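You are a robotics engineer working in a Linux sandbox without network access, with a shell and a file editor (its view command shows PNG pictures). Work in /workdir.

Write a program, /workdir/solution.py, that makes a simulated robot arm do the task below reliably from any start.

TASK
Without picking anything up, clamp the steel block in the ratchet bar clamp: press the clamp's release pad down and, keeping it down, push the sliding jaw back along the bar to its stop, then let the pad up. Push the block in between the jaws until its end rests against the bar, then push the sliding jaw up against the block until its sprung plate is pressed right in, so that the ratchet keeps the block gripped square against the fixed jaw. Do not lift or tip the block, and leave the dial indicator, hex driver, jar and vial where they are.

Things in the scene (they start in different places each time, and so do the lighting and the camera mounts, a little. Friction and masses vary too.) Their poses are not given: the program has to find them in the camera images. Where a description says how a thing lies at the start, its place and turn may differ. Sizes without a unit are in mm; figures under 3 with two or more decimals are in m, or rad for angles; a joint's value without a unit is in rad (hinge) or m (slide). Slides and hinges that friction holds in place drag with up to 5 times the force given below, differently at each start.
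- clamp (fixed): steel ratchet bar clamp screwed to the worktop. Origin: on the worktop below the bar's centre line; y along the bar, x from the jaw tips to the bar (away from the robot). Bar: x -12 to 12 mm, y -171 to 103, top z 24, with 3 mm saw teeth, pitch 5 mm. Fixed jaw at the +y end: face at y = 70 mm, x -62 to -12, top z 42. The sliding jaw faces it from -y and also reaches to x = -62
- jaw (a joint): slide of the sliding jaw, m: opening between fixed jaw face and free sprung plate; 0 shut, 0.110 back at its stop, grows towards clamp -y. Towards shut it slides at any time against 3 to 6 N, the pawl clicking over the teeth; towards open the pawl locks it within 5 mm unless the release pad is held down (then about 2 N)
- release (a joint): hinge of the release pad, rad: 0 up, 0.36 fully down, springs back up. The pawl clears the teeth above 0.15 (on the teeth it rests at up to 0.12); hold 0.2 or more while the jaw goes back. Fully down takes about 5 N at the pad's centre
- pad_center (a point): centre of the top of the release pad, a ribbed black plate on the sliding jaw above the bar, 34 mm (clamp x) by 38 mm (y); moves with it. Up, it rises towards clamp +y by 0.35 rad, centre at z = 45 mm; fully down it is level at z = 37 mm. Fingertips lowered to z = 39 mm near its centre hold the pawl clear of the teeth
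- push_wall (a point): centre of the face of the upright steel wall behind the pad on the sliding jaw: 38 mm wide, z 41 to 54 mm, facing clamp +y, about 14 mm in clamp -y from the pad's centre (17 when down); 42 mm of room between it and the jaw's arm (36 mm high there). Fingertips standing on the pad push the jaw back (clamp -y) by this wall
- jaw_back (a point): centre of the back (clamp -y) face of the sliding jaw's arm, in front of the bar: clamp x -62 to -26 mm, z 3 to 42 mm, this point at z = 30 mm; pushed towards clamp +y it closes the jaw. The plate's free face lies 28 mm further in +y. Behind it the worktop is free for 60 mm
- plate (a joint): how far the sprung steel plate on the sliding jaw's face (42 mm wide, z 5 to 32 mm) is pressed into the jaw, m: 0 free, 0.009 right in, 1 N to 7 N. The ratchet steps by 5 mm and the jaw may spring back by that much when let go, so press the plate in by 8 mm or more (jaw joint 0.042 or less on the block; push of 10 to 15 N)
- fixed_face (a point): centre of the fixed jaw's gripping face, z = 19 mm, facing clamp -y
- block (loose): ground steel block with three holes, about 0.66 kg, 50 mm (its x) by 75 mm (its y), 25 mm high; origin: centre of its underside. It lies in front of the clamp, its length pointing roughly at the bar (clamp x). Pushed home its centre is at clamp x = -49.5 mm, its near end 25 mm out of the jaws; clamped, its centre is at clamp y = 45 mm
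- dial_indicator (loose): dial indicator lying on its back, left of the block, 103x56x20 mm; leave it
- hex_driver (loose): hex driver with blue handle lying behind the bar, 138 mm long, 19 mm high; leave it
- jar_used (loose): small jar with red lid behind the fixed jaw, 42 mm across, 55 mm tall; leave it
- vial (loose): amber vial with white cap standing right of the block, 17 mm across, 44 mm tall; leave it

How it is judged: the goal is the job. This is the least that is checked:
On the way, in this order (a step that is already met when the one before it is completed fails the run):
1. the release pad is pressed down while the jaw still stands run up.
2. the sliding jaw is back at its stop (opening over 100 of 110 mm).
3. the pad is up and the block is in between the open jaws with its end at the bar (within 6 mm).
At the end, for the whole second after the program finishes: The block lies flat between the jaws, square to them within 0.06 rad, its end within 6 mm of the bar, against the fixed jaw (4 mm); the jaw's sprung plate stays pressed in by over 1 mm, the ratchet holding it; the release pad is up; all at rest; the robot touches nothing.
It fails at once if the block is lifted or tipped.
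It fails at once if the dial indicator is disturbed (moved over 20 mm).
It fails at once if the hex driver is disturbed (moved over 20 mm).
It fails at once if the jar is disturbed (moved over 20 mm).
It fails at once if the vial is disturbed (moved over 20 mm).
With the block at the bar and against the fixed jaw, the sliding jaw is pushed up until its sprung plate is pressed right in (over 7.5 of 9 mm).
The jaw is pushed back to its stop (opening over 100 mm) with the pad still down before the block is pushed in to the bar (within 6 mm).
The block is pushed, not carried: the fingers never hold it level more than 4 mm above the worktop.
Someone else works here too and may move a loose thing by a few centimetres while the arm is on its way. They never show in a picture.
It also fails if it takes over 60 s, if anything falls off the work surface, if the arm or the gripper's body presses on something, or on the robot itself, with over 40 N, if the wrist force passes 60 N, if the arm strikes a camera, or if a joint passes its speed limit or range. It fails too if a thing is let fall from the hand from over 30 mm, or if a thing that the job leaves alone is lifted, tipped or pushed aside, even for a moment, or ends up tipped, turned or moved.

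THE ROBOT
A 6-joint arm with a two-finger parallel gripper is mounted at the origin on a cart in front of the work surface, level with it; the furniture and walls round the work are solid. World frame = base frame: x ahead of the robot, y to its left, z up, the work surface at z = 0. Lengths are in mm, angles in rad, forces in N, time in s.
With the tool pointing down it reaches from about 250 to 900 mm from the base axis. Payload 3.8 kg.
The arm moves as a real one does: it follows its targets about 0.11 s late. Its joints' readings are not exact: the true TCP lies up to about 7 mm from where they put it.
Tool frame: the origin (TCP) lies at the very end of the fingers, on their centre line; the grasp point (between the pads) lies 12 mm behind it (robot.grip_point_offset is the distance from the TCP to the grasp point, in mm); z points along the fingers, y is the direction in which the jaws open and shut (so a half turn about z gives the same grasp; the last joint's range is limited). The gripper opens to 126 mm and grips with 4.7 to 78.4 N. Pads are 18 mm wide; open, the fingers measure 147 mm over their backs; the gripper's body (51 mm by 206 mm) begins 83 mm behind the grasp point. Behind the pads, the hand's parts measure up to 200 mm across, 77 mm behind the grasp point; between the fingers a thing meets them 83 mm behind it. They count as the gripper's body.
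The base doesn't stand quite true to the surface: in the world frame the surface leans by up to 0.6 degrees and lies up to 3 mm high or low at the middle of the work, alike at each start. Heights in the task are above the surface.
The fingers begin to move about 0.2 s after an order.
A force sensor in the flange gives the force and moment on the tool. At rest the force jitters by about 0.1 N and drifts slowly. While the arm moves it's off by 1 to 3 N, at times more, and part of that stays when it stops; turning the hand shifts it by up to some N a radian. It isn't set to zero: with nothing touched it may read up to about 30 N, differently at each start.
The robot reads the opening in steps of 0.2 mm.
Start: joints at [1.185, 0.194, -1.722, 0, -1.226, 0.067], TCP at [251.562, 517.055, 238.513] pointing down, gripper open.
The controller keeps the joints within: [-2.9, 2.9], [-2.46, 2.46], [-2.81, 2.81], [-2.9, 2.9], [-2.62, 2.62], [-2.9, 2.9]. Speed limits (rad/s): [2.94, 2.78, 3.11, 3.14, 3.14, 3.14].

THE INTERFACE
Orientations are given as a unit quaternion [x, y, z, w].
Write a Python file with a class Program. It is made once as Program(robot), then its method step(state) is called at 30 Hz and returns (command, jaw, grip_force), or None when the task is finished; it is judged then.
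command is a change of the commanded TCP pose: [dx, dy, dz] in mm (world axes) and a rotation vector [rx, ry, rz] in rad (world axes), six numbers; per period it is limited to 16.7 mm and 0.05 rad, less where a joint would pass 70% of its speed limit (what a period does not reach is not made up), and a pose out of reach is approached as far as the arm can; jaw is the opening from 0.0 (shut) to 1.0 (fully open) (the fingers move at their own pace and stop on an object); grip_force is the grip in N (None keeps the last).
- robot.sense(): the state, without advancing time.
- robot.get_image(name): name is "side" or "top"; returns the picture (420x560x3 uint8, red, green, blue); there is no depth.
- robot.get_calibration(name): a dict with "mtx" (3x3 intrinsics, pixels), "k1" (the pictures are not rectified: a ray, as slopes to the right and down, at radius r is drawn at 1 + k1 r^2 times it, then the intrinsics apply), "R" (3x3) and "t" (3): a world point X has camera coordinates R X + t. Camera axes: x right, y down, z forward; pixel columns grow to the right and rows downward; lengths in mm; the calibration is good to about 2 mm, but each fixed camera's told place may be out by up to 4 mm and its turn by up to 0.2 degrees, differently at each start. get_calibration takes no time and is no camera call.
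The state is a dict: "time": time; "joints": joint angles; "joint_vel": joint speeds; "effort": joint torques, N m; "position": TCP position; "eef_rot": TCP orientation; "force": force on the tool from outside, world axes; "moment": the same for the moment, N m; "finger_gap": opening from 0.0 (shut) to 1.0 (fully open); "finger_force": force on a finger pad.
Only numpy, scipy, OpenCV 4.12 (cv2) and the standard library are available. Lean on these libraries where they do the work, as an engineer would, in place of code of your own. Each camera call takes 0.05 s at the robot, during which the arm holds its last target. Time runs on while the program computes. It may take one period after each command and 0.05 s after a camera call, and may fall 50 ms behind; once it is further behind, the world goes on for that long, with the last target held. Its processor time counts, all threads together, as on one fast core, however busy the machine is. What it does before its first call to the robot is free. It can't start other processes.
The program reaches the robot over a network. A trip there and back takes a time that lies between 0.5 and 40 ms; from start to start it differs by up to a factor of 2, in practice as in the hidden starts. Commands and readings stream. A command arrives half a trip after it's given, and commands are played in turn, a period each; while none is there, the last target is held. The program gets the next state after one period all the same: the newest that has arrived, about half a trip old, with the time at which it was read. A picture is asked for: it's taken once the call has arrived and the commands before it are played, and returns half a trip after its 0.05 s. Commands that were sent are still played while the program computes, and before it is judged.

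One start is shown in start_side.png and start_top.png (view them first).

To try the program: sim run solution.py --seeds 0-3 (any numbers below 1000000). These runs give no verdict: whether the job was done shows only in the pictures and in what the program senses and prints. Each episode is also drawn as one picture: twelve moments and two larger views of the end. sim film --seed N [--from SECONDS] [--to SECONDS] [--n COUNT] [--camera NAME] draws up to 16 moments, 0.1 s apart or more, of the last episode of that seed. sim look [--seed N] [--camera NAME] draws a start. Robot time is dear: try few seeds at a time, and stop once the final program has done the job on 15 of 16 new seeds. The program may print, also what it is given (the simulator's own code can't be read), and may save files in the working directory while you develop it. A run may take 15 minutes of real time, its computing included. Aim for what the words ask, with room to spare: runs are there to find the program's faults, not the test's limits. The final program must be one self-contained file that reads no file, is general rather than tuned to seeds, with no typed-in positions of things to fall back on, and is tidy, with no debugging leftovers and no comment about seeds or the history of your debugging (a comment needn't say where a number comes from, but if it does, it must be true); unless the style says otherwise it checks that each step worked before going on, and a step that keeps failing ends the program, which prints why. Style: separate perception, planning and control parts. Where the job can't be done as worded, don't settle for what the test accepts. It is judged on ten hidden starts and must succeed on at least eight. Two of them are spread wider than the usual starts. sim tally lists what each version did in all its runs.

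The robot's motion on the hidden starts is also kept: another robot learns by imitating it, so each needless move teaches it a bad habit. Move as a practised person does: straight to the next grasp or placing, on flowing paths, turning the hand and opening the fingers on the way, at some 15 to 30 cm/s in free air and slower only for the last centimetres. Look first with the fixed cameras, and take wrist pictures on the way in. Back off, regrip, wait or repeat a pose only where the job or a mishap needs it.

View /workdir/start_side.png

View /workdir/start_top.png

```bash
cd /workdir; ls -la; sim --help; nproc; python3 -c "import cv2,scipy,numpy;print(cv2.__version__,scipy.__version__,numpy.__version__)"; python3 -c "import matplotlib"
```

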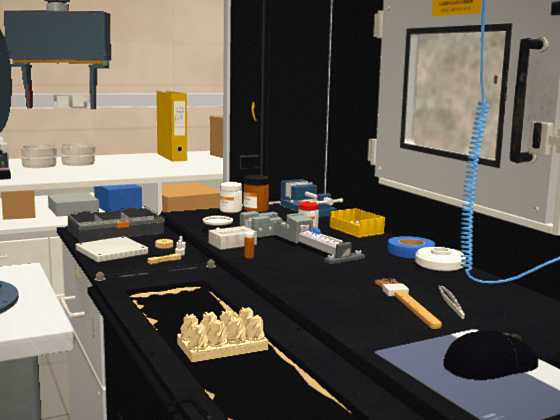

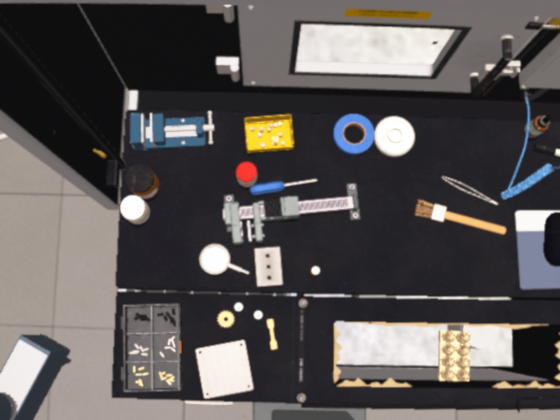

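```text
total 636
drwxr-xr-x  3 agent agent   4096 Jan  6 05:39 .
drwxr-xr-x 23 root  root    4096 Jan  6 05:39 ..
drwxr-xr-x  2 agent agent   4096 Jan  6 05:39 pics
-rw-r--r--  1 agent agent 371015 Jan  1  1970 start_side.png
-rw-r--r--  1 agent agent 263643 Jan  1  1970 start_top.png
usage: sim [-h] {run,look,film,tally} ...

positional arguments:
  {run,look,film,tally}

options:
  -h, --help            show this help message and exit
4
4.12.0 1.16.1 2.3.5
Traceback (most recent call last):
  File "<string>", line 1, in <module>
    import matplotlib
ModuleNotFoundError: No module named 'matplotlib'
```

```bash
cd /workdir; for c in run look film tally; do sim $c --help; done; ls pics; sim tally
python3 -c "
import cv2
a=cv2.imread('start_top.png');print(a.shape)
cv2.imwrite('/tmp/a.png',cv2.resize(a[150:300,185:385],None,fx=6,fy=6,interpolation=cv2.INTER_CUBIC))
a=cv2.imread('start_side.png')
cv2.imwrite('/tmp/b.png',cv2.resize(a[180:290,190:390],None,fx=6,fy=6,interpolation=cv2.INTER_CUBIC))"
```

View /tmp/a.png

View /tmp/b.png

```text
usage: sim run [-h] [--seeds SEEDS] [--film] program

positional arguments:
  program

options:
  -h, --help     show this help message and exit
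  --seeds SEEDS
  --film
usage: sim look [-h] [--seed SEED] [--camera CAMERA]

options:
  -h, --help       show this help message and exit
  --seed SEED
  --camera CAMERA
usage: sim film [-h] [--seed SEED] [--from START] [--to STOP] [--n N]
                [--camera CAMERA]

options:
  -h, --help       show this help message and exit
  --seed SEED
  --from START
  --to STOP
  --n N
  --camera CAMERA
usage: sim tally [-h] [program]

positional arguments:
  program

options:
  -h, --help  show this help message and exit
no runs yet
(420, 560, 3)
```

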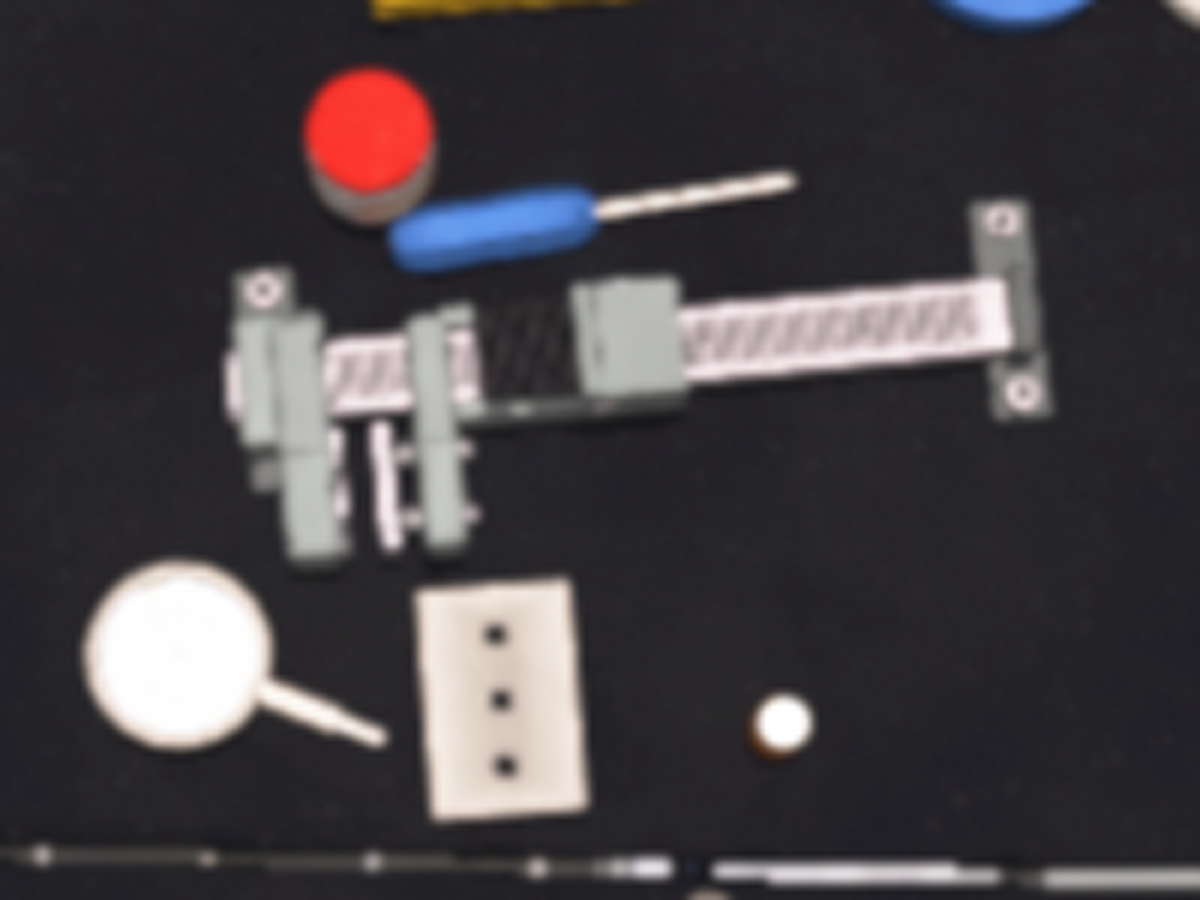

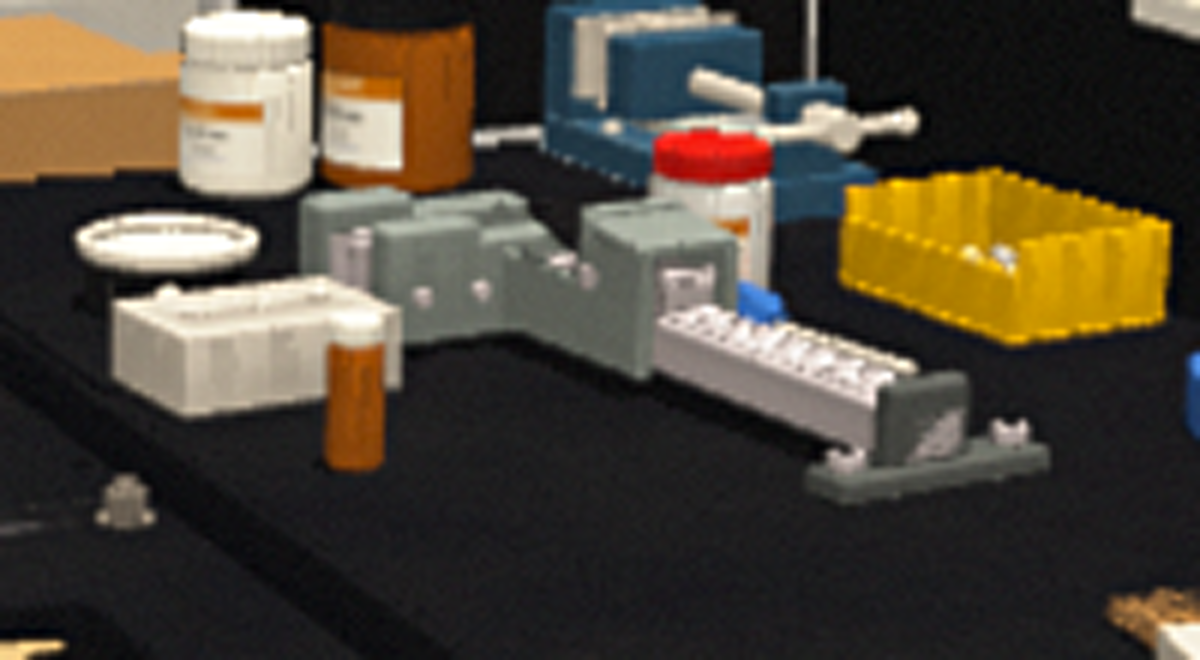

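```bash
cd /workdir; for s in 0 1 2; do sim look --seed $s --camera top; done; sim look --seed 0; ls -la pics
```

```text
picture: /workdir/pics/look_1.png
picture: /workdir/pics/look_2.png
picture: /workdir/pics/look_3.png
picture: /workdir/pics/look_4.png
total 1144
drwxr-xr-x 2 agent agent   4096 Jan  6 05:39 .
drwxr-xr-x 3 agent agent   4096 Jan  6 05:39 ..
-rw-r--r-- 1 agent agent 258731 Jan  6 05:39 look_1.png
-rw-r--r-- 1 agent agent 261796 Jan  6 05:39 look_2.png
-rw-r--r-- 1 agent agent 266566 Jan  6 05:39 look_3.png
-rw-r--r-- 1 agent agent 368422 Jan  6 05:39 look_4.png
```

```bash
cd /workdir; for s in $(seq 3 19); do sim look --seed $s --camera top >/dev/null; done; ls pics; mkdir -p dev
python3 -c "
import cv2,numpy as np
ids=[1,2,3]+list(range(5,22))
ims=[cv2.imread(f'pics/look_{i}.png') for i in ids]
print(ims[0].shape)
for s,im in enumerate(ims): cv2.imwrite(f'dev/top_{s}.png',im)
c=[cv2.resize(i[130:320,160:410],None,fx=1.6,fy=1.6,interpolation=cv2.INTER_CUBIC) for i in ims]
cv2.imwrite('/tmp/a.png',np.vstack([np.hstack(c[i*4:i*4+4]) for i in range(5)]))"
```

View /tmp/a.png

```text
look_1.png
look_10.png
look_11.png
look_12.png
look_13.png
look_14.png
look_15.png
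look_16.png
look_17.png
look_18.png
look_19.png
look_2.png
look_20.png
look_21.png
look_3.png
look_4.png
look_5.png
look_6.png
look_7.png
look_8.png
look_9.png
(420, 560, 3)
```

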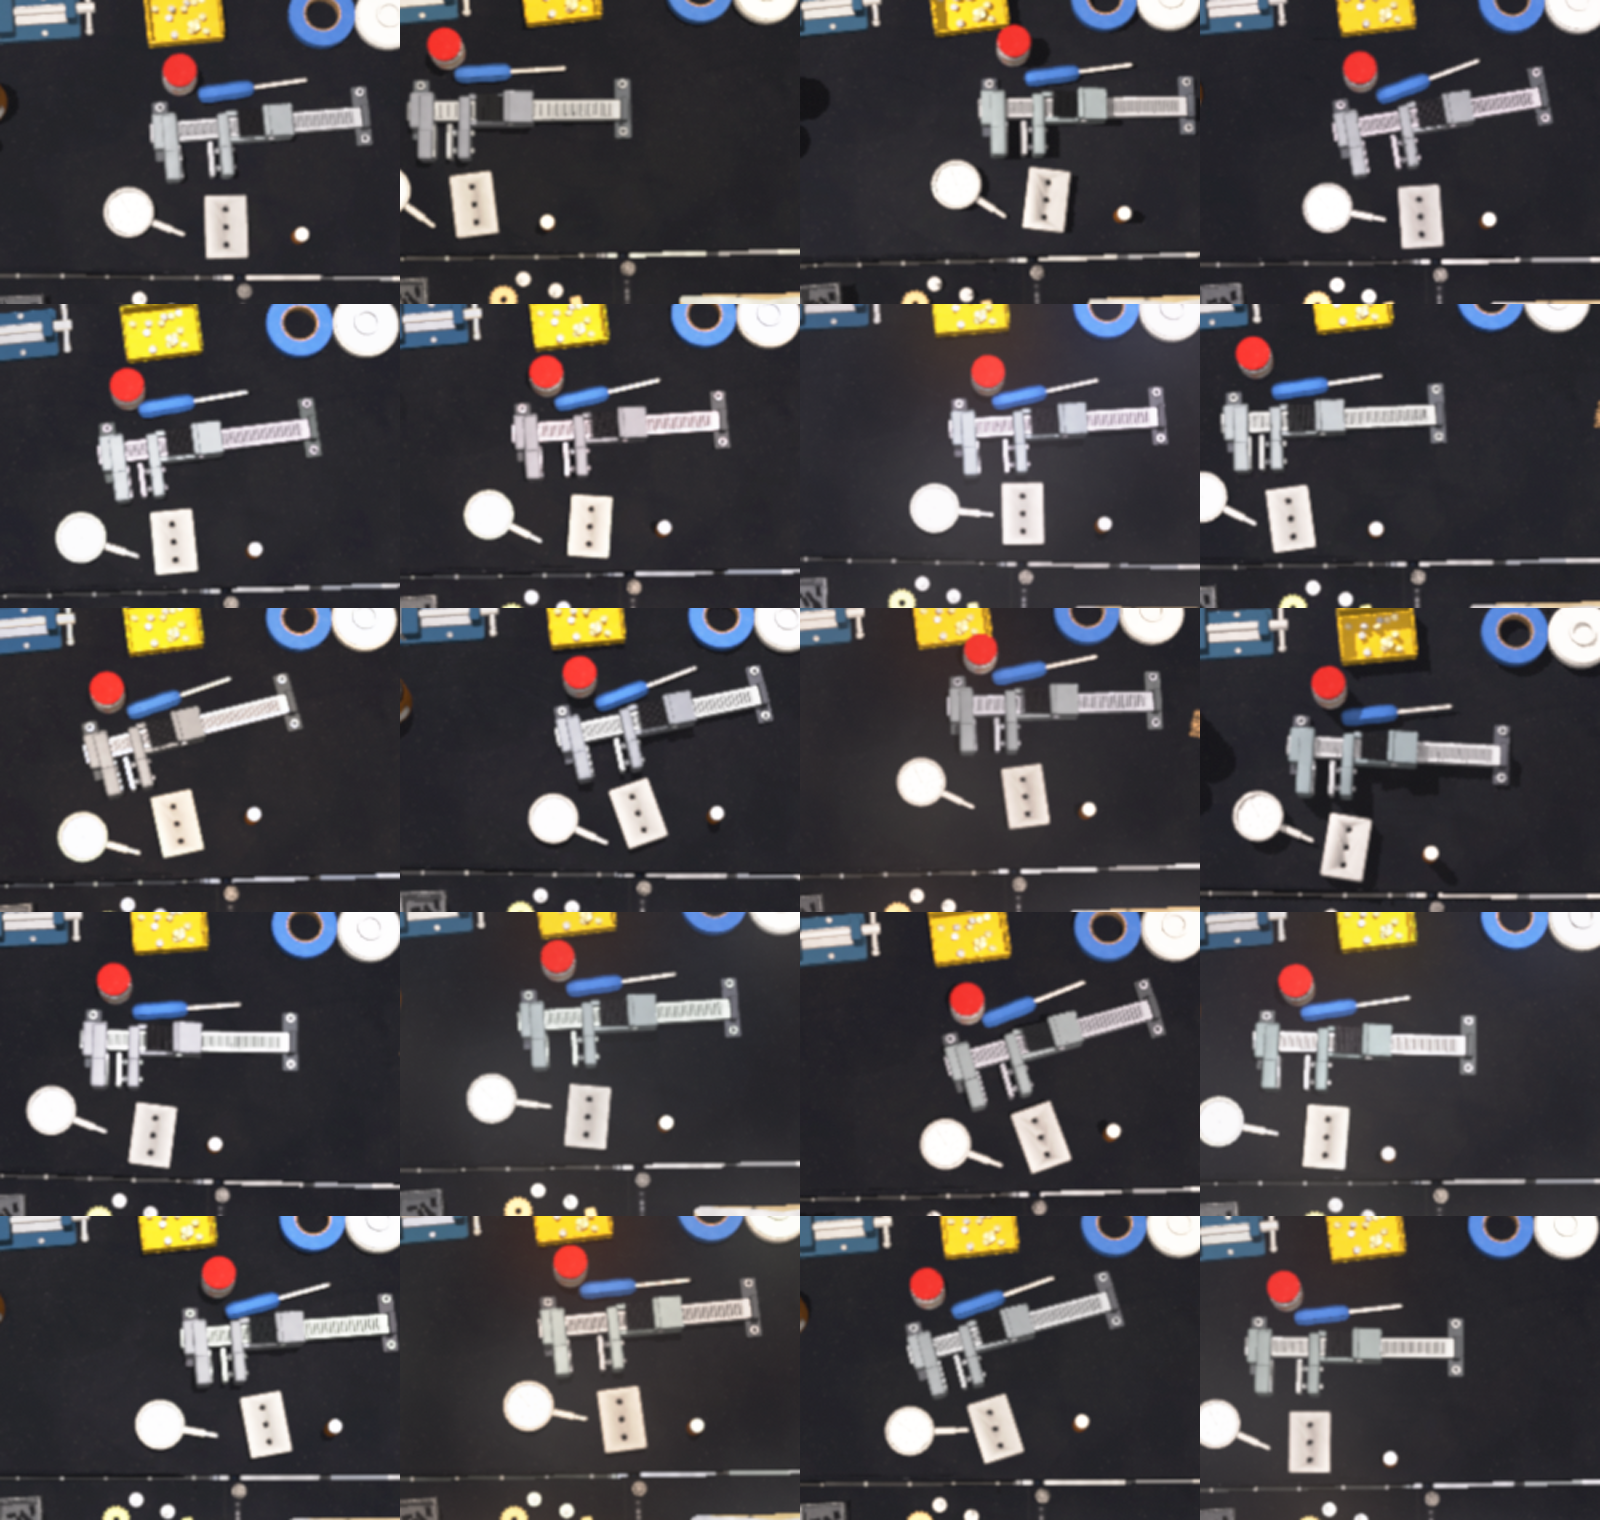

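```bash
cd /workdir; cat > dev/cap.py <<'E'
import numpy as np, pickle, os, time
class Program:
    def __init__(s, r):
        s.r=r
    def step(s, st):
        r=s.r
        d={n:(r.get_image(n), r.get_calibration(n)) for n in ('top','side')}
        d['st']=st
        print(st); print(d['top'][1]); print(d['side'][1]); print(r.grip_point_offset)
        pickle.dump(d,open(f'/workdir/dev/cap_{time.time_ns()}.pkl','wb'))
        return None
E
time sim run dev/cap.py --seeds 0-3; ls dev pics
```

```text
seed 0: ran (1.42 s)
  peaks (forces smoothed over 0.04 s; joint_speed as a share of its limit): {'wrist_N': 0.02, 'joint_speed': 0.0}
  printed:
    {'time': 0.0, 'joints': array([ 1.18518278e+00,  1.94213526e-01, -1.72379674e+00,  7.82269232e-05,
           -1.22569346e+00,  6.71678648e-02]), 'joint_vel': array([ 1.98251445e-03, -9.93651508e-04, -3.67729425e-03, -1.65600101e-03,
           -3.28076617e-03, -1.77690290e-05]), 'effort': array([ 2.43279069e-01, -5.13127252e+01,  2.33104718e+01, -8.57408679e-01,
           -4.95540388e-02,  1.60210272e-03]), 'position': array([251.25326522, 516.33740584, 237.42324022]), 'eef_rot': array([ 8.47788484e-01,  5.30333453e-01, -8.76834612e-04,  5.88782368e-04]), 'force': array([ 2.84187082,  5.28027812, -8.83286855]), 'moment': array([ 0.12664498, -0.16288269, -0.05536485]), 'finger_force': 0.0, 'finger_gap': 1.0007609384908052}
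    {'mtx': array([[679.34479018,   0.        , 266.95213503],
           [  0.        , 679.34479018, 214.27687599],
           [  0.        ,   0.        ,   1.        ]]), 'k1': -0.10946259955864793, 'R': array([[ 0.00400607, -0.99998997,  0.00200086],
           [-0.98362996, -0.00430099, -0.18014884],
           [ 0.18015564, -0.00124642, -0.98363733]]), 't': array([ 163.666514  ,  608.46606321, 1262.17544573])}
    {'mtx': array([[687.96525003,   0.        , 281.3848052 ],
           [  0.        , 687.96525003, 205.66802874],
           [  0.        ,   0.        ,   1.        ]]), 'k1': -0.027189739630551456, 'R': array([[ 0.89154961, -0.45266623, -0.01525066],
           [-0.10546885, -0.17474487, -0.9789487 ],
           [ 0.44047204,  0.8743898 , -0.2035359 ]]), 't': array([-464.34053185,  146.64569945,  942.61930164])}
    11.5
seed 1: ran (1.43 s)
  peaks (forces smoothed over 0.04 s; joint_speed as a share of its limit): {'wrist_N': 0.02, 'joint_speed': 0.0}
  printed:
    {'time': 0.0, 'joints': array([ 1.18519774e+00,  1.94227234e-01, -1.72381760e+00,  6.33374288e-05,
           -1.22568923e+00,  6.72074306e-02]), 'joint_vel': array([-0.00061102,  0.00083461, -0.00312414, -0.00025118,  0.00393622,
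            0.00325467]), 'effort': array([ 2.44137230e-01, -5.13179145e+01,  2.33124305e+01, -8.56820985e-01,
           -4.51810419e-02,  3.70436220e-03]), 'position': array([251.2462353 , 516.32991382, 237.40603887]), 'eef_rot': array([ 8.47793656e-01,  5.30325154e-01, -8.85007321e-04,  6.03372678e-04]), 'force': array([ 0.73609472, -5.16346242, -2.28117186]), 'moment': array([-0.04332336,  0.02988644, -0.06300704]), 'finger_force': 0.0, 'finger_gap': 1.0007609384908052}
    {'mtx': array([[679.34479018,   0.        , 266.95213503],
           [  0.        , 679.34479018, 214.27687599],
           [  0.        ,   0.        ,   1.        ]]), 'k1': -0.10946259955864793, 'R': array([[-0.01921731, -0.99980498,  0.00454917],
           [-0.98760715,  0.0182736 , -0.15587879],
           [ 0.15576526, -0.00748837, -0.98776572]]), 't': array([ 157.4112932 ,  575.36712772, 1274.54630825])}
    {'mtx': array([[687.96525003,   0.        , 281.3848052 ],
           [  0.        , 687.96525003, 205.66802874],
           [  0.        ,   0.        ,   1.        ]]), 'k1': -0.027189739630551456, 'R': array([[ 0.89639853, -0.44323305, -0.00375858],
           [-0.10774268, -0.20965881, -0.9718203 ],
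           [ 0.42995486,  0.87154325, -0.23569296]]), 't': array([-471.84723396,  134.51152179,  943.9080355 ])}
    11.5
seed 2: ran (1.42 s)
  peaks (forces smoothed over 0.04 s; joint_speed as a share of its limit): {'wrist_N': 0.02, 'joint_speed': 0.0}
  printed:
    {'time': 0.0, 'joints': array([ 1.18521787e+00,  1.94227746e-01, -1.72380798e+00,  7.68320075e-05,
           -1.22570550e+00,  6.72194313e-02]), 'joint_vel': array([-0.00107871, -0.00150699,  0.00246349,  0.00125808,  0.00211895,
           -0.0027755 ]), 'effort': array([ 2.43293286e-01, -5.13214028e+01,  2.33103172e+01, -8.57487569e-01,
           -4.91949571e-02, -2.83142883e-03]), 'position': array([251.23140348, 516.33578957, 237.40973048]), 'eef_rot': array([ 8.47792710e-01,  5.30326659e-01, -8.91620640e-04,  6.00343968e-04]), 'force': array([-0.21410467, -1.86103053, -7.6146242 ]), 'moment': array([ 0.0760538 ,  0.09922497, -0.02466625]), 'finger_force': 0.0, 'finger_gap': 1.0007609384908052}
    {'mtx': array([[679.34479018,   0.        , 266.95213503],
           [  0.        , 679.34479018, 214.27687599],
           [  0.        ,   0.        ,   1.        ]]), 'k1': -0.10946259955864793, 'R': array([[-0.02869988, -0.99955706, -0.00787391],
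           [-0.98419485,  0.02963412, -0.17459188],
           [ 0.17474789,  0.00273869, -0.9846094 ]]), 't': array([ 170.83418962,  586.94910931, 1290.48731314])}
    {'mtx': array([[687.96525003,   0.        , 281.3848052 ],
           [  0.        , 687.96525003, 205.66802874],
           [  0.        ,   0.        ,   1.        ]]), 'k1': -0.027189739630551456, 'R': array([[ 0.89842328, -0.43894009, -0.01293072],
           [-0.10084941, -0.17758061, -0.97892519],
           [ 0.42739326,  0.88079323, -0.20380941]]), 't': array([-471.3037941 ,  163.20080117,  944.58372471])}
    11.5
seed 3: ran (1.44 s)
  peaks (forces smoothed over 0.04 s; joint_speed as a share of its limit): {'wrist_N': 0.02, 'joint_speed': 0.0}
  printed:
    {'time': 0.0, 'joints': array([ 1.18520336e+00,  1.94225055e-01, -1.72382292e+00,  7.51320858e-05,
           -1.22566910e+00,  6.71995489e-02]), 'joint_vel': array([-0.00169636,  0.00204736,  0.00048895,  0.00200465, -0.00089447,
           -0.00189476]), 'effort': array([ 2.39981134e-01, -5.13272635e+01,  2.33094257e+01, -8.53047836e-01,
           -4.73275364e-02, -5.48334852e-04]), 'position': array([251.24131749, 516.33663373, 237.4040981 ]), 'eef_rot': array([ 8.47791143e-01,  5.30329188e-01, -8.81375081e-04,  5.93897580e-04]), 'force': array([2.53172862, 0.08051551, 0.41357956]), 'moment': array([-0.00573127, -0.03325839, -0.00841714]), 'finger_force': 0.0, 'finger_gap': 1.0007609384908052}
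    {'mtx': array([[679.34479018,   0.        , 266.95213503],
           [  0.        , 679.34479018, 214.27687599],
           [  0.        ,   0.        ,   1.        ]]), 'k1': -0.10946259955864793, 'R': array([[-0.01239722, -0.99990292, -0.00636113],
           [-0.98655815,  0.01326791, -0.16287105],
           [ 0.16293963,  0.00425648, -0.98662686]]), 't': array([ 162.60057709,  588.70763789, 1290.23078042])}
    {'mtx': array([[687.96525003,   0.        , 281.3848052 ],
           [  0.        , 687.96525003, 205.66802874],
           [  0.        ,   0.        ,   1.        ]]), 'k1': -0.027189739630551456, 'R': array([[ 0.89661998, -0.44142485,  0.03488136],
           [-0.06738075, -0.21387114, -0.97453526],
           [ 0.4376442 ,  0.87143745, -0.22150467]]), 't': array([-471.58926511,  117.8849595 ,  952.75319247])}
    11.5
4 run
dev:
cap.py
cap_1799214043387523143.pkl
cap_1799214043494343623.pkl
cap_1799214043531942198.pkl
cap_1799214043532995407.pkl
top_0.png
top_1.png
top_10.png
top_11.png
top_12.png
top_13.png
top_14.png
top_15.png
top_16.png
top_17.png
top_18.png
top_19.png
top_2.png
top_3.png
top_4.png
top_5.png
top_6.png
top_7.png
top_8.png
top_9.png

pics:
look_1.png
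look_10.png
look_11.png
look_12.png
look_13.png
look_14.png
look_15.png
look_16.png
look_17.png
look_18.png
look_19.png
look_2.png
look_20.png
look_21.png
look_3.png
look_4.png
look_5.png
look_6.png
look_7.png
look_8.png
look_9.png

real	0m3.602s
user	0m0.030s
sys	0m0.004s
```

```bash
cd /workdir; cat > dev/u.py <<'E'
import numpy as np,cv2,pickle,glob
def proj(c,P):
    q=np.asarray(P,float)@c['R'].T+c['t']; s=q[...,:2]/q[...,2:]
    s=s*(1+c['k1']*(s**2).sum(-1,keepdims=True)); return s*np.diag(c['mtx'])[:2]+c['mtx'][:2,2]
def back(c,uv,z):
    d=(np.asarray(uv,float)-c['mtx'][:2,2])/np.diag(c['mtx'])[:2]; s=d.copy()
    for _ in range(8): s=d/(1+c['k1']*(s**2).sum(-1,keepdims=True))
    r=np.concatenate([s,np.ones_like(s[...,:1])],-1)@c['R']; o=-c['R'].T@c['t']
    return o+r*((z-o[2])/r[...,2:])
def ortho(im,c,pose,z,xr,yr,s):
    X,Y=np.meshgrid(np.arange(xr[1],xr[0],-s),np.arange(yr[1],yr[0],-s),indexing='ij')
    cs,sn=np.cos(pose[2]),np.sin(pose[2])
    P=np.stack([pose[0]+cs*X-sn*Y,pose[1]+sn*X+cs*Y,0*X+z],-1)
    uv=proj(c,P).astype('f4'); return cv2.remap(im,uv[...,0],uv[...,1],cv2.INTER_CUBIC)
caps=[pickle.load(open(f,'rb')) for f in sorted(glob.glob('/workdir/dev/cap_*.pkl'))]
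E
cd dev; python3 -c "
from u import *
o=[]
for d in caps:
    im,c=d['top']; print(-c['R'].T@c['t'], -d['side'][1]['R'].T@d['side'][1]['t'])
    o.append(ortho(im,c,(0,0,0),24,(350,750),(-50,400),.5))
cv2.imwrite('/tmp/a.png',np.vstack([np.hstack(o[:2]),np.hstack(o[2:])])[...,::-1])"
```

View /tmp/a.png

```text
[ 372.73167202  156.4108378  1347.92458589] [   31.61795108 -1003.59344559   351.42003685]
[ 357.06527947  149.83054946 1374.44762551] [   36.18028506 -1009.87578585   346.18212684]
[ 372.58038385  149.28203107 1369.89409448] [   13.81262764 -1013.223847     342.3720076 ]
[ 370.46176629  167.85507593 1350.80986334] [   14.25172788 -1008.78239432   328.333988  ]
```

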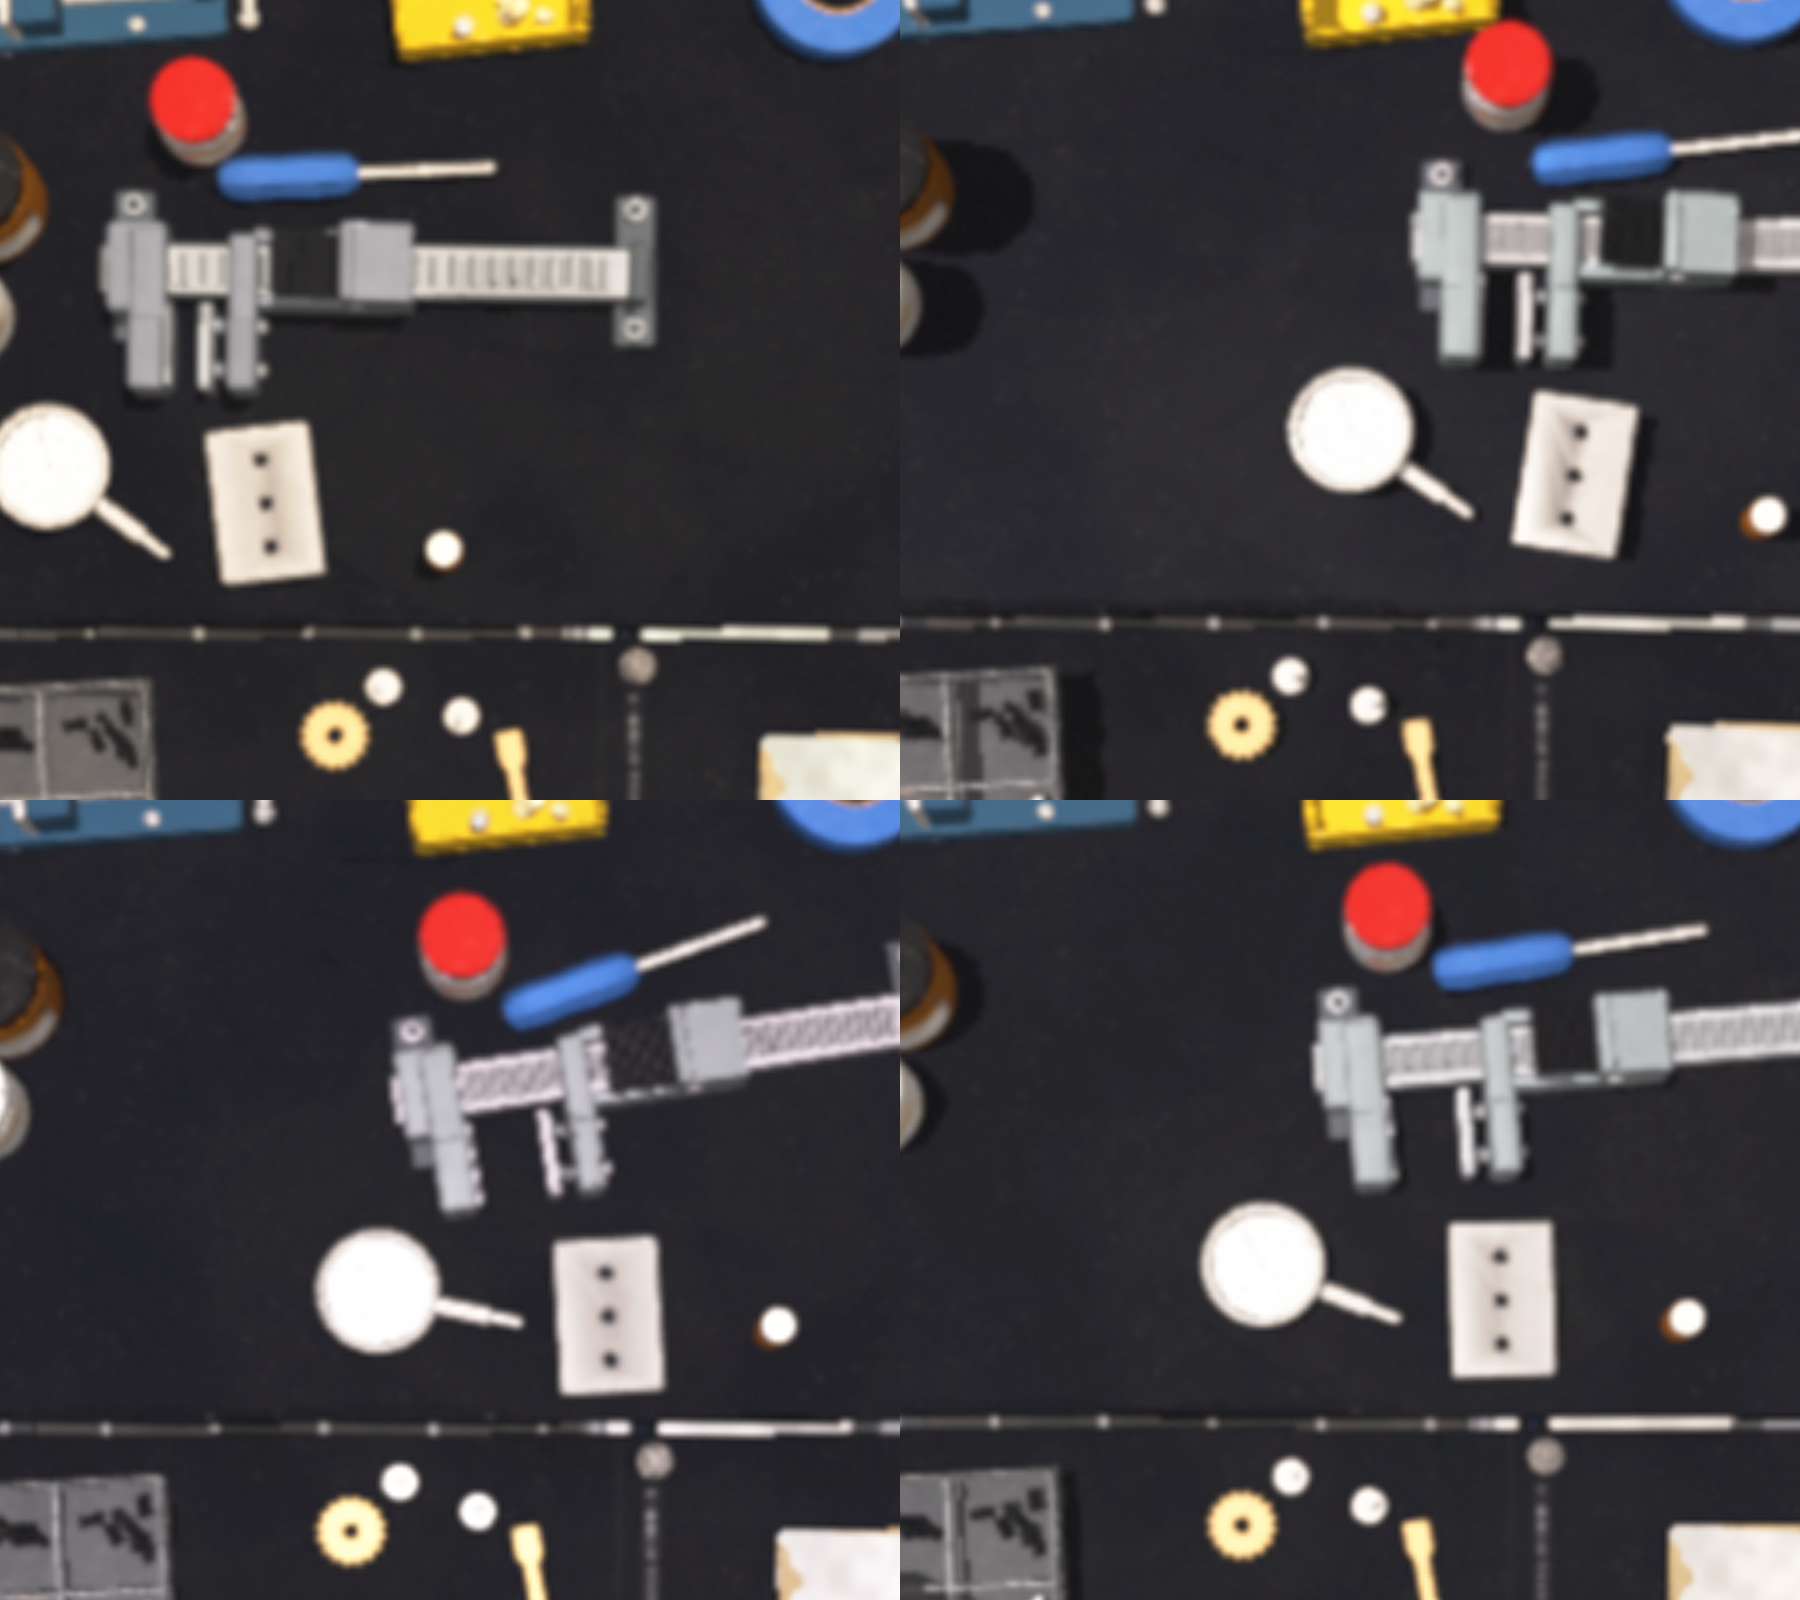

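```bash
cd /workdir/dev; python3 -c "
from u import *
im,c=caps[0]['top']
o=[]
for z in (8,42):
  a=ortho(im,c,(614.5,246.5,-0.005),z,(-75,55),(-190,115),1/6)
  a=(255*(a/255)**.8).astype('u1')
  for x in range(-70,55,10):
    r=int((55-x)*6); cv2.line(a,(0,r),(a.shape[1],r),(0,120,0),1); cv2.putText(a,str(x),(0,r),0,.5,(255,255,0))
  for y in range(-190,115,10):
    r=int((115-y)*6); cv2.line(a,(r,0),(r,a.shape[0]),(0,120,0),1); cv2.putText(a,str(y),(r,15),0,.5,(255,255,0))
  o.append(a)
cv2.imwrite('/tmp/a.png',np.vstack(o)[...,::-1])"
```

View /tmp/a.png

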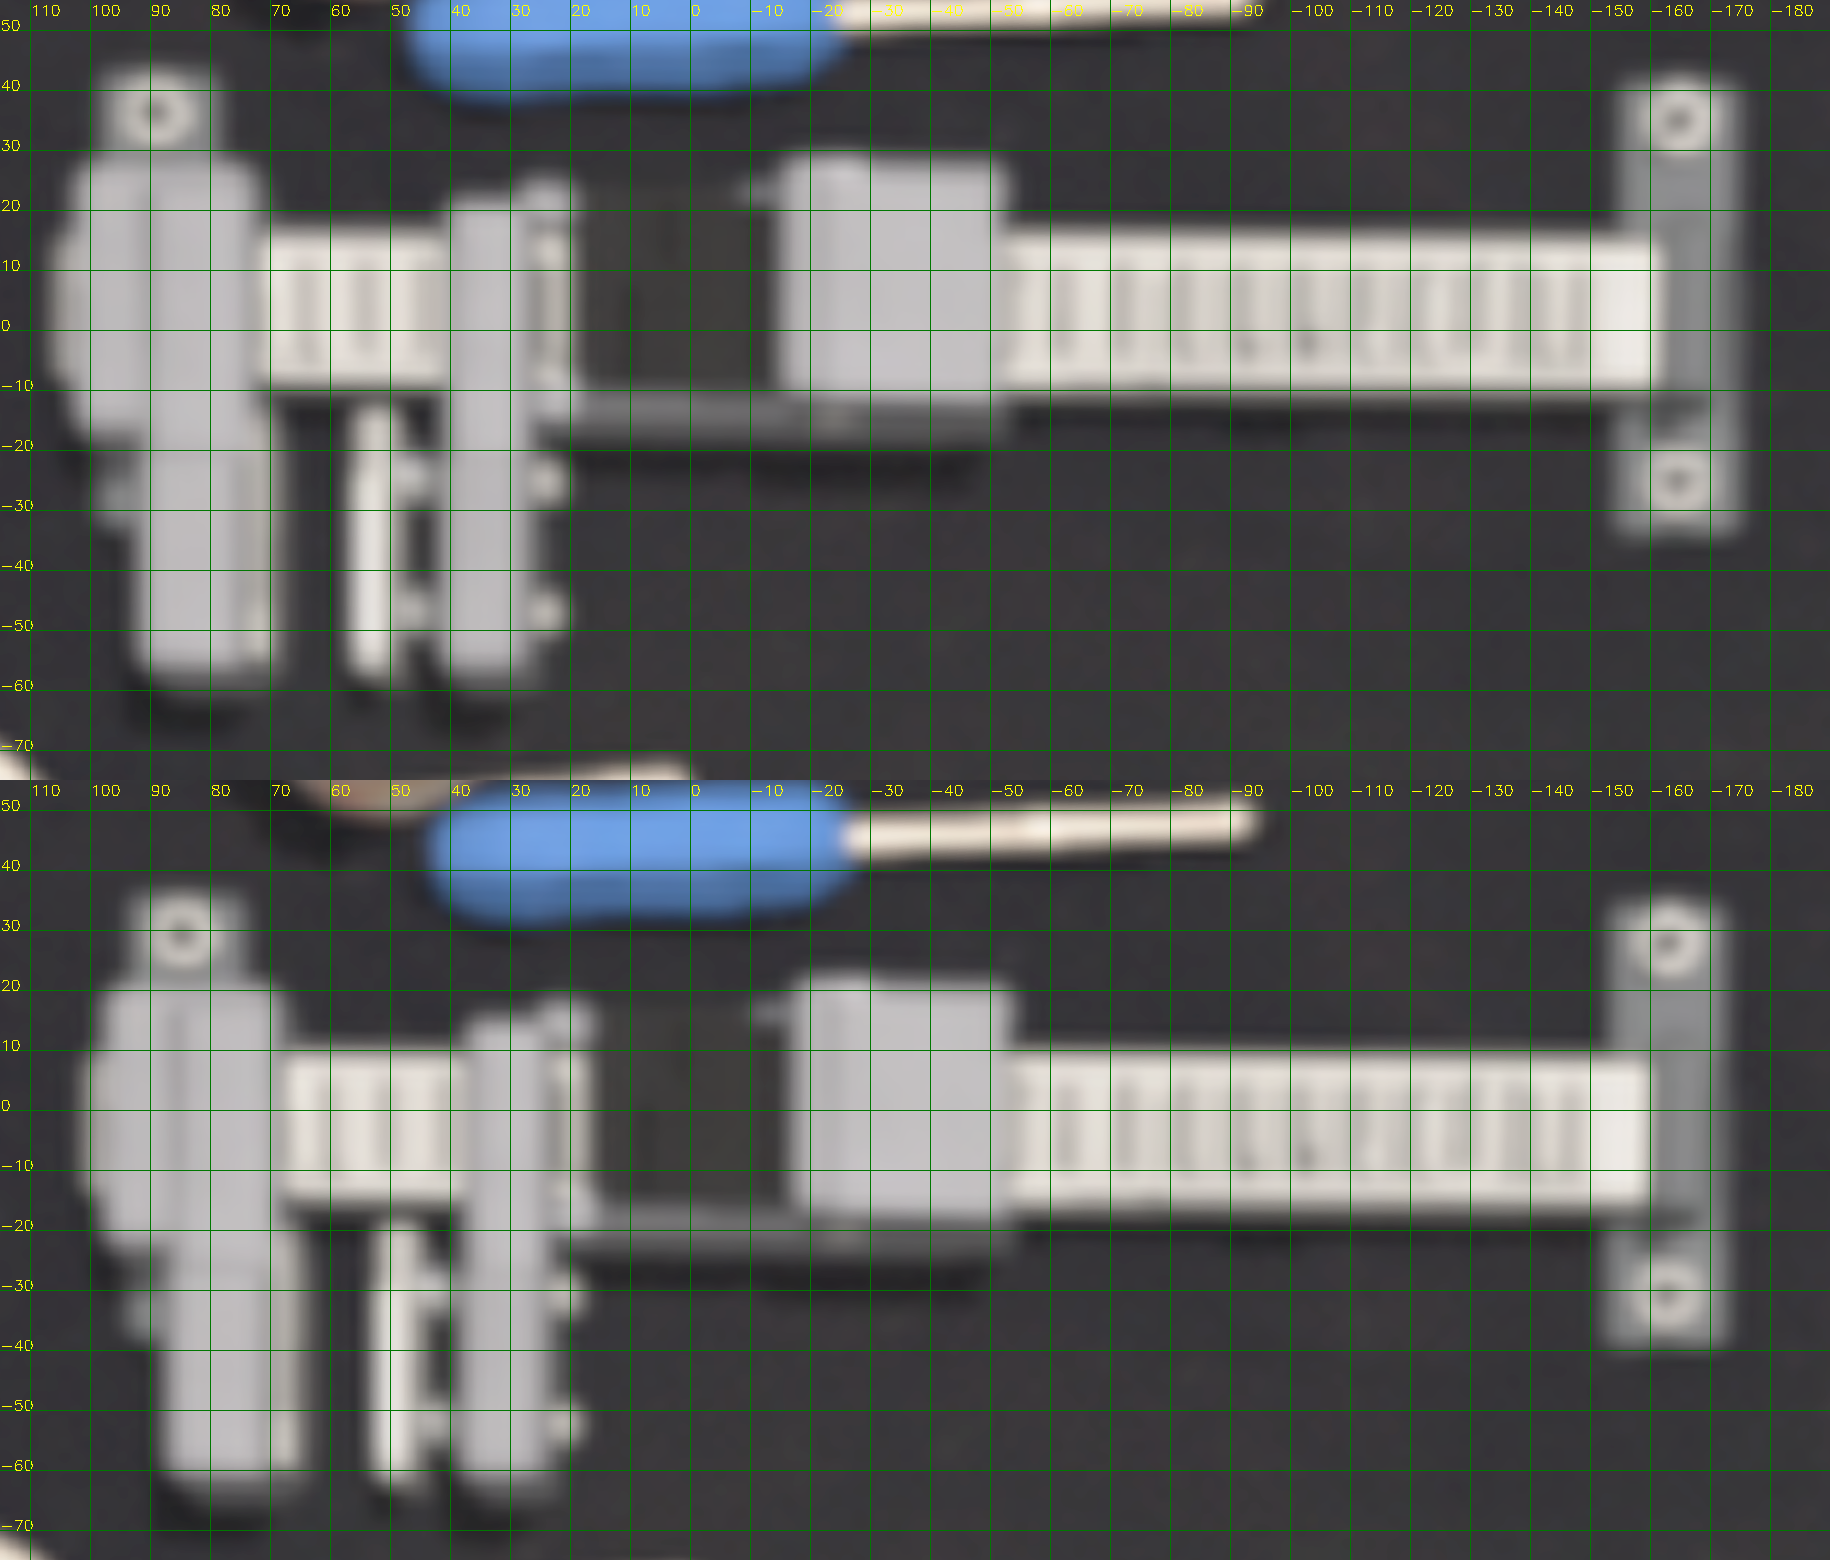

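```bash
cd /workdir; cat > dev/perc.py <<'E'
from dataclasses import dataclass

import cv2
import numpy as np
from scipy.optimize import least_squares
from scipy.spatial.transform import Rotation

cv2.setNumThreads(1)

# Clamp frame, mm.
BAR_HALF = 12.0
FIXED_FACE_Y = 70.0
JAW_TIP_X = -62.0
JAW_STOP = 110.0
BLOCK_LENGTH, BLOCK_WIDTH, BLOCK_HEIGHT = 75.0, 50.0, 25.0


class Failure(Exception):
    """The job cannot go on; the message says why."""


def rot2(angle):
    c, s = np.cos(angle), np.sin(angle)
    return np.array([[c, -s], [s, c]])


@dataclass
class Pose:
    """A frame standing on the worktop: origin (x, y) and turn about z."""
    x: float
    y: float
    yaw: float

    def apply(self, points):
        """Points (2-D or 3-D) of this frame, in the parent frame."""
        out = np.array(points, float)
        out[..., :2] = out[..., :2] @ rot2(self.yaw).T + (self.x, self.y)
        return out

    def local(self, points):
        """Points (2-D or 3-D) of the parent frame, in this frame."""
        out = np.array(points, float)
        out[..., :2] = (out[..., :2] - (self.x, self.y)) @ rot2(self.yaw)
        return out

    def relative(self, other):
        """Another pose of the parent frame, in this frame."""
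        return Pose(*self.local((other.x, other.y)), other.yaw - self.yaw)


class Picture:
    """A camera image that can be read at world points."""

    def __init__(self, rgb, calibration):
        self.cal = calibration
        # The darkest channel keeps bare metal bright and dims coloured things.
        self.metal = cv2.min(cv2.min(rgb[..., 0], rgb[..., 1]), rgb[..., 2]).astype(np.float32)

    def sample(self, points):
        """Brightness at an (n, m, 3) array of world points."""
        ray = points @ self.cal["R"].T + self.cal["t"]
        slope = ray[..., :2] / ray[..., 2:]
        slope *= 1 + self.cal["k1"] * (slope ** 2).sum(-1, keepdims=True)
        pixels = slope * np.diag(self.cal["mtx"])[:2] + self.cal["mtx"][:2, 2]
        return cv2.remap(self.metal, pixels.astype(np.float32), None, cv2.INTER_CUBIC,
                         borderMode=cv2.BORDER_REPLICATE)


def grid(x_range, y_range, z, step):
    x, y = np.meshgrid(np.arange(*x_range, step), np.arange(*y_range, step), indexing="ij")
    return np.stack([x, y, np.full(x.shape, float(z))], -1)


def paint(points, patches, step):
    """Brightness of rectangles (x0, x1, y0, y1, level), laid one over another, at points."""
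    image = np.zeros(points.shape[:2], np.float32)
    for x0, x1, y0, y1, level in patches:
        cover_x = np.clip(np.minimum(points[..., 0] - x0, x1 - points[..., 0]) / step + 0.5, 0, 1)
        cover_y = np.clip(np.minimum(points[..., 1] - y0, y1 - points[..., 1]) / step + 0.5, 0, 1)
        image += (level - image) * cover_x * cover_y
    return image


def match(picture, frame, region, z, patches, extent, yaws, step):
    """Best (score, pose in the world) of a painted shape within a region of a frame."""
    view = picture.sample(frame.apply(grid(*region, z, step)))
    cells = grid(*extent, z, step)
    best = (-1.0, None)
    for yaw in yaws:
        template = paint(Pose(0, 0, yaw).local(cells), patches, step)
        _, score, _, (col, row) = cv2.minMaxLoc(cv2.matchTemplate(view, template, cv2.TM_CCOEFF_NORMED))
        if score > best[0]:
            origin = (region[0][0] + row * step - extent[0][0], region[1][0] + col * step - extent[1][0])
            best = (score, Pose(*frame.apply(origin), frame.yaw + yaw))
    return best


def edge(axis, at, outward, span, z, slides=False):
    """Rows (x, y, z, normal x, normal y, slides) along an edge of a bright top face."""
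    along = np.arange(span[0], span[1] + 0.1, 3.0)
    rows = np.zeros((len(along), 6))
    rows[:, axis], rows[:, 1 - axis], rows[:, 2] = at, along, z
    rows[:, 3 + axis], rows[:, 5] = outward, slides
    return rows


def fit_edges(picture, pose, edges):
    """Refine a pose on the edges of a model.

    Returns the pose, the shift along y of the sliding edges, and the share of edges found.
    """
    normals, slides = edges[:, 3:5], edges[:, 5]
    slide, step = 0.0, 0.5
    for reach in (6.0, 4.0, 3.0):
        offsets = np.arange(-reach, reach + step / 2, step)
        points = edges[:, :3] + np.outer(slides * slide, (0, 1, 0))
        probes = np.repeat(points[:, None], len(offsets), 1)
        probes[..., :2] += normals[:, None] * offsets[:, None]
        drop = -np.gradient(picture.sample(pose.apply(probes)), step, axis=1)
        peak = drop.max(1)
        weight = np.clip(drop - 0.6 * peak[:, None], 0, None) + 1e-9
        found = weight @ offsets / weight.sum(1)
        seen = peak > 8.0
        # Unknowns: x, y, turn (mm at 100 mm), slide, and how much blur swells bright faces.
        turn = (points[:, 0] * normals[:, 1] - points[:, 1] * normals[:, 0]) / 100
        design = np.column_stack([normals, turn, slides * normals[:, 1], np.ones(len(edges))])
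        if seen.sum() < 12:
            return pose, slide, 0.0
        a, b = np.vstack([design[seen], 0.05 * np.eye(5)]), np.append(found[seen], np.zeros(5))
        fix = least_squares(lambda p: a @ p - b, np.zeros(5), lambda p: a.copy(),
                            loss="soft_l1", f_scale=0.5, max_nfev=12).x
        pose = Pose(*pose.apply(fix[:2]), pose.yaw + fix[2] / 100)
        slide += fix[3]
    global DBG; DBG=(found - design @ fix, seen, fix[4])
    return pose, slide, float(np.mean(seen & (np.abs(found - design @ fix) < 1.5)))


def clamp_patches(opening):
    """The clamp as seen from above."""
    face = FIXED_FACE_Y - opening
    return [(-35, 40, -174, -155, 0.4), (-32, 42, 78, 98, 0.4), (-12, 12, -161, 103, 1.0),
            (-60, 22, 70, 89, 0.8), (-20, 22, 89, 99, 0.8),
            (-60, -18, face - 6, face, 1.0), (-60, 17, face - 28, face - 15, 0.8),
            (-15, 21, face - 70, face - 35, 0.0), (-15, 24, face - 106, face - 70, 0.8)]


def clamp_edges(opening):
    face = FIXED_FACE_Y - opening
    rows = [edge(1, 88, 1, (-58, -43), 42), edge(0, JAW_TIP_X, -1, (74, 84), 42),
            edge(0, 20, 1, (72, 75), 42), edge(1, -161, -1, (-8, 8), 24),
            edge(1, face, 1, (-57, -24), 32, True),
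            edge(1, face - 15, 1, (-45, -37), 42, True), edge(1, face - 28, -1, (-45, -37), 42, True),
            edge(1, face - 70, 1, (-12, 12), 54, True), edge(0, 19, 1, (face - 102, face - 75), 54, True)]
    for side in (-1, 1):
        rows += [edge(0, side * BAR_HALF, side, span, 24) for span in ((-150, face - 112), (face + 4, 62))]
    return np.vstack(rows)


def find_clamp(picture):
    """The clamp's pose in the world and its jaw opening."""
    score, pose = match(picture, Pose(0, 0, 0), ((300, 920), (-330, 560)), 30, clamp_patches(30),
                        ((-112, 112), (-192, 124)), np.arange(-0.64, 0.73, 0.08), 4.0)
    tries = [(*match(picture, pose, ((-90, 66), (-204, 136)), 30, clamp_patches(opening),
                     ((-76, 52), (-184, 116)), (-0.03, 0.0, 0.03), 3.0), opening)
             for opening in np.arange(0.0, JAW_STOP + 1, 5.0)]
    score, pose, opening = max(tries, key=lambda t: t[0])
    pose, slide, share = fit_edges(picture, pose, clamp_edges(opening))
    return pose, opening - slide, score, share


BLOCK_PATCHES = [(-37.5, 37.5, -25, 25, 1.0)] + [(x - 3, x + 3, -3, 3, 0.0) for x in (-22, 0, 22)]
BLOCK_EDGES = np.vstack([edge(0, side * 37.5, side, (-21, 21), BLOCK_HEIGHT) for side in (-1, 1)]
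                        + [edge(1, side * 25, side, (-33, 33), BLOCK_HEIGHT) for side in (-1, 1)])


def find_block(picture, clamp):
    score, pose = match(picture, clamp, ((-270, 12), (-140, 170)), BLOCK_HEIGHT, BLOCK_PATCHES,
                        ((-51, 52), (-48, 49)), np.arange(-0.75, 0.76, 0.125), 3.0)
    pose, _, share = fit_edges(picture, pose, BLOCK_EDGES)
    return clamp.relative(pose), score, share
E
cd dev; cat > t1.py <<'E'
from u import *
import perc,time
from perc import *
np.set_printoptions(precision=1,suppress=True,linewidth=200)
L=[d['top'] for d in caps]+[(cv2.imread(f'top_{s}.png')[...,::-1].copy(),caps[3]['top'][1]) for s in range(4,20)]
for i,(im,c) in enumerate(L):
    t=time.process_time();p=Picture(im,c); cl,op,sc,sh=find_clamp(p); t1=time.process_time(); r=perc.DBG; 
    b,bs,bh=find_block(p,cl);t2=time.process_time()
    print(f'{cl.x:.1f} {cl.y:.1f} {cl.yaw:.3f} op {op:.1f} sc {sc:.2f} sh {sh:.2f} bl {r[2]:.2f}| {b.x:.1f} {b.y:.1f} {b.yaw:.3f} {bs:.2f} {bh:.2f} {perc.DBG[2]:.2f} t {t1-t:.3f} {t2-t1:.3f}')
    if i<4: print([round(float(a.mean()),1) for a in np.split(r[0],np.cumsum([6,4,2,6,12,3,3,9,10]))])
E
OMP_NUM_THREADS=1 python3 t1.py
```

```text
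615.0 246.3 -0.010 op 17.3 sc 0.91 sh 1.00 bl 0.52| -116.5 20.2 0.126 0.97 1.00 0.87 t 0.114 0.007
[-1.2, -0.8, -0.6, -1.2, 0.5, 0.3, 0.6, -0.9, -0.9, 0.2]
629.6 41.1 -0.018 op 20.5 sc 0.88 sh 0.96 bl 0.56| -117.2 19.6 -0.137 0.96 1.00 1.04 t 0.106 0.007
[-0.1, -1.2, -1.8, -0.1, 0.1, 0.6, -0.1, -0.5, -1.3, 0.2]
616.7 101.3 0.156 op 36.5 sc 0.88 sh 1.00 bl 0.48| -123.8 14.0 -0.102 0.96 1.00 0.95 t 0.119 0.008
[-0.4, -0.8, -0.7, -0.4, 0.1, 0.5, -0.2, -0.4, -1.0, 0.2]
624.7 90.1 0.083 op 36.4 sc 0.88 sh 1.00 bl 0.65| -123.1 19.5 -0.057 0.96 1.00 0.92 t 0.101 0.008
[-0.7, -0.7, -0.6, -0.6, 0.1, 0.9, 0.3, -0.2, -1.2, 0.2]
607.2 154.9 0.133 op 14.2 sc 0.92 sh 0.99 bl 0.50| -118.2 24.2 -0.032 0.95 1.00 1.01 t 0.101 0.008
627.7 140.2 0.070 op 31.3 sc 0.90 sh 0.83 bl 0.29| -121.3 11.9 -0.135 0.97 1.00 0.31 t 0.107 0.007
633.0 93.2 0.066 op 33.2 sc 0.86 sh 0.79 bl 0.31| -110.6 17.5 -0.048 0.95 1.00 0.45 t 0.100 0.008
637.7 248.6 0.049 op 12.5 sc 0.90 sh 0.89 bl 0.78| -122.2 22.7 0.100 0.96 1.00 1.32 t 0.102 0.008
625.3 175.7 0.257 op 13.0 sc 0.88 sh 0.87 bl 0.59| -111.8 12.6 -0.039 0.97 1.00 0.53 t 0.101 0.008
642.7 86.6 0.216 op 36.5 sc 0.86 sh 0.84 bl 0.41| -113.4 22.9 0.122 0.98 1.00 0.58 t 0.101 0.008
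664.2 91.9 0.030 op 22.5 sc 0.88 sh 0.78 bl 0.41| -116.1 11.7 0.107 0.97 1.00 0.23 t 0.105 0.008
606.4 167.9 -0.045 op 21.5 sc 0.91 sh 0.98 bl 0.63| -122.6 23.6 -0.112 0.95 1.00 1.03 t 0.105 0.008
621.4 178.7 -0.004 op 14.6 sc 0.88 sh 0.83 bl 0.47| -116.9 9.9 -0.122 0.99 1.00 0.30 t 0.103 0.007
653.5 130.0 0.066 op 32.0 sc 0.89 sh 0.94 bl 0.82| -124.7 24.7 -0.154 0.96 1.00 0.82 t 0.105 0.008
618.8 98.1 0.281 op 30.4 sc 0.88 sh 0.98 bl 0.71| -116.6 16.1 0.064 0.96 1.00 1.12 t 0.102 0.008
619.5 210.8 -0.020 op 32.9 sc 0.91 sh 0.98 bl 0.54| -117.6 8.3 -0.050 0.95 1.00 0.97 t 0.102 0.008
637.4 54.5 0.084 op 16.2 sc 0.90 sh 0.85 bl 0.43| -114.3 5.5 0.099 0.97 1.00 0.54 t 0.102 0.008
653.3 103.5 0.102 op 37.1 sc 0.87 sh 0.93 bl 0.58| -123.4 13.5 0.032 0.96 1.00 1.00 t 0.116 0.014
636.1 147.9 0.275 op 22.0 sc 0.87 sh 0.86 bl 0.29| -116.9 21.8 0.034 0.96 1.00 0.26 t 0.127 0.007
618.9 222.9 -0.002 op 33.7 sc 0.89 sh 0.84 bl 0.15| -118.1 18.7 0.002 0.97 1.00 -0.10 t 0.102 0.007
```

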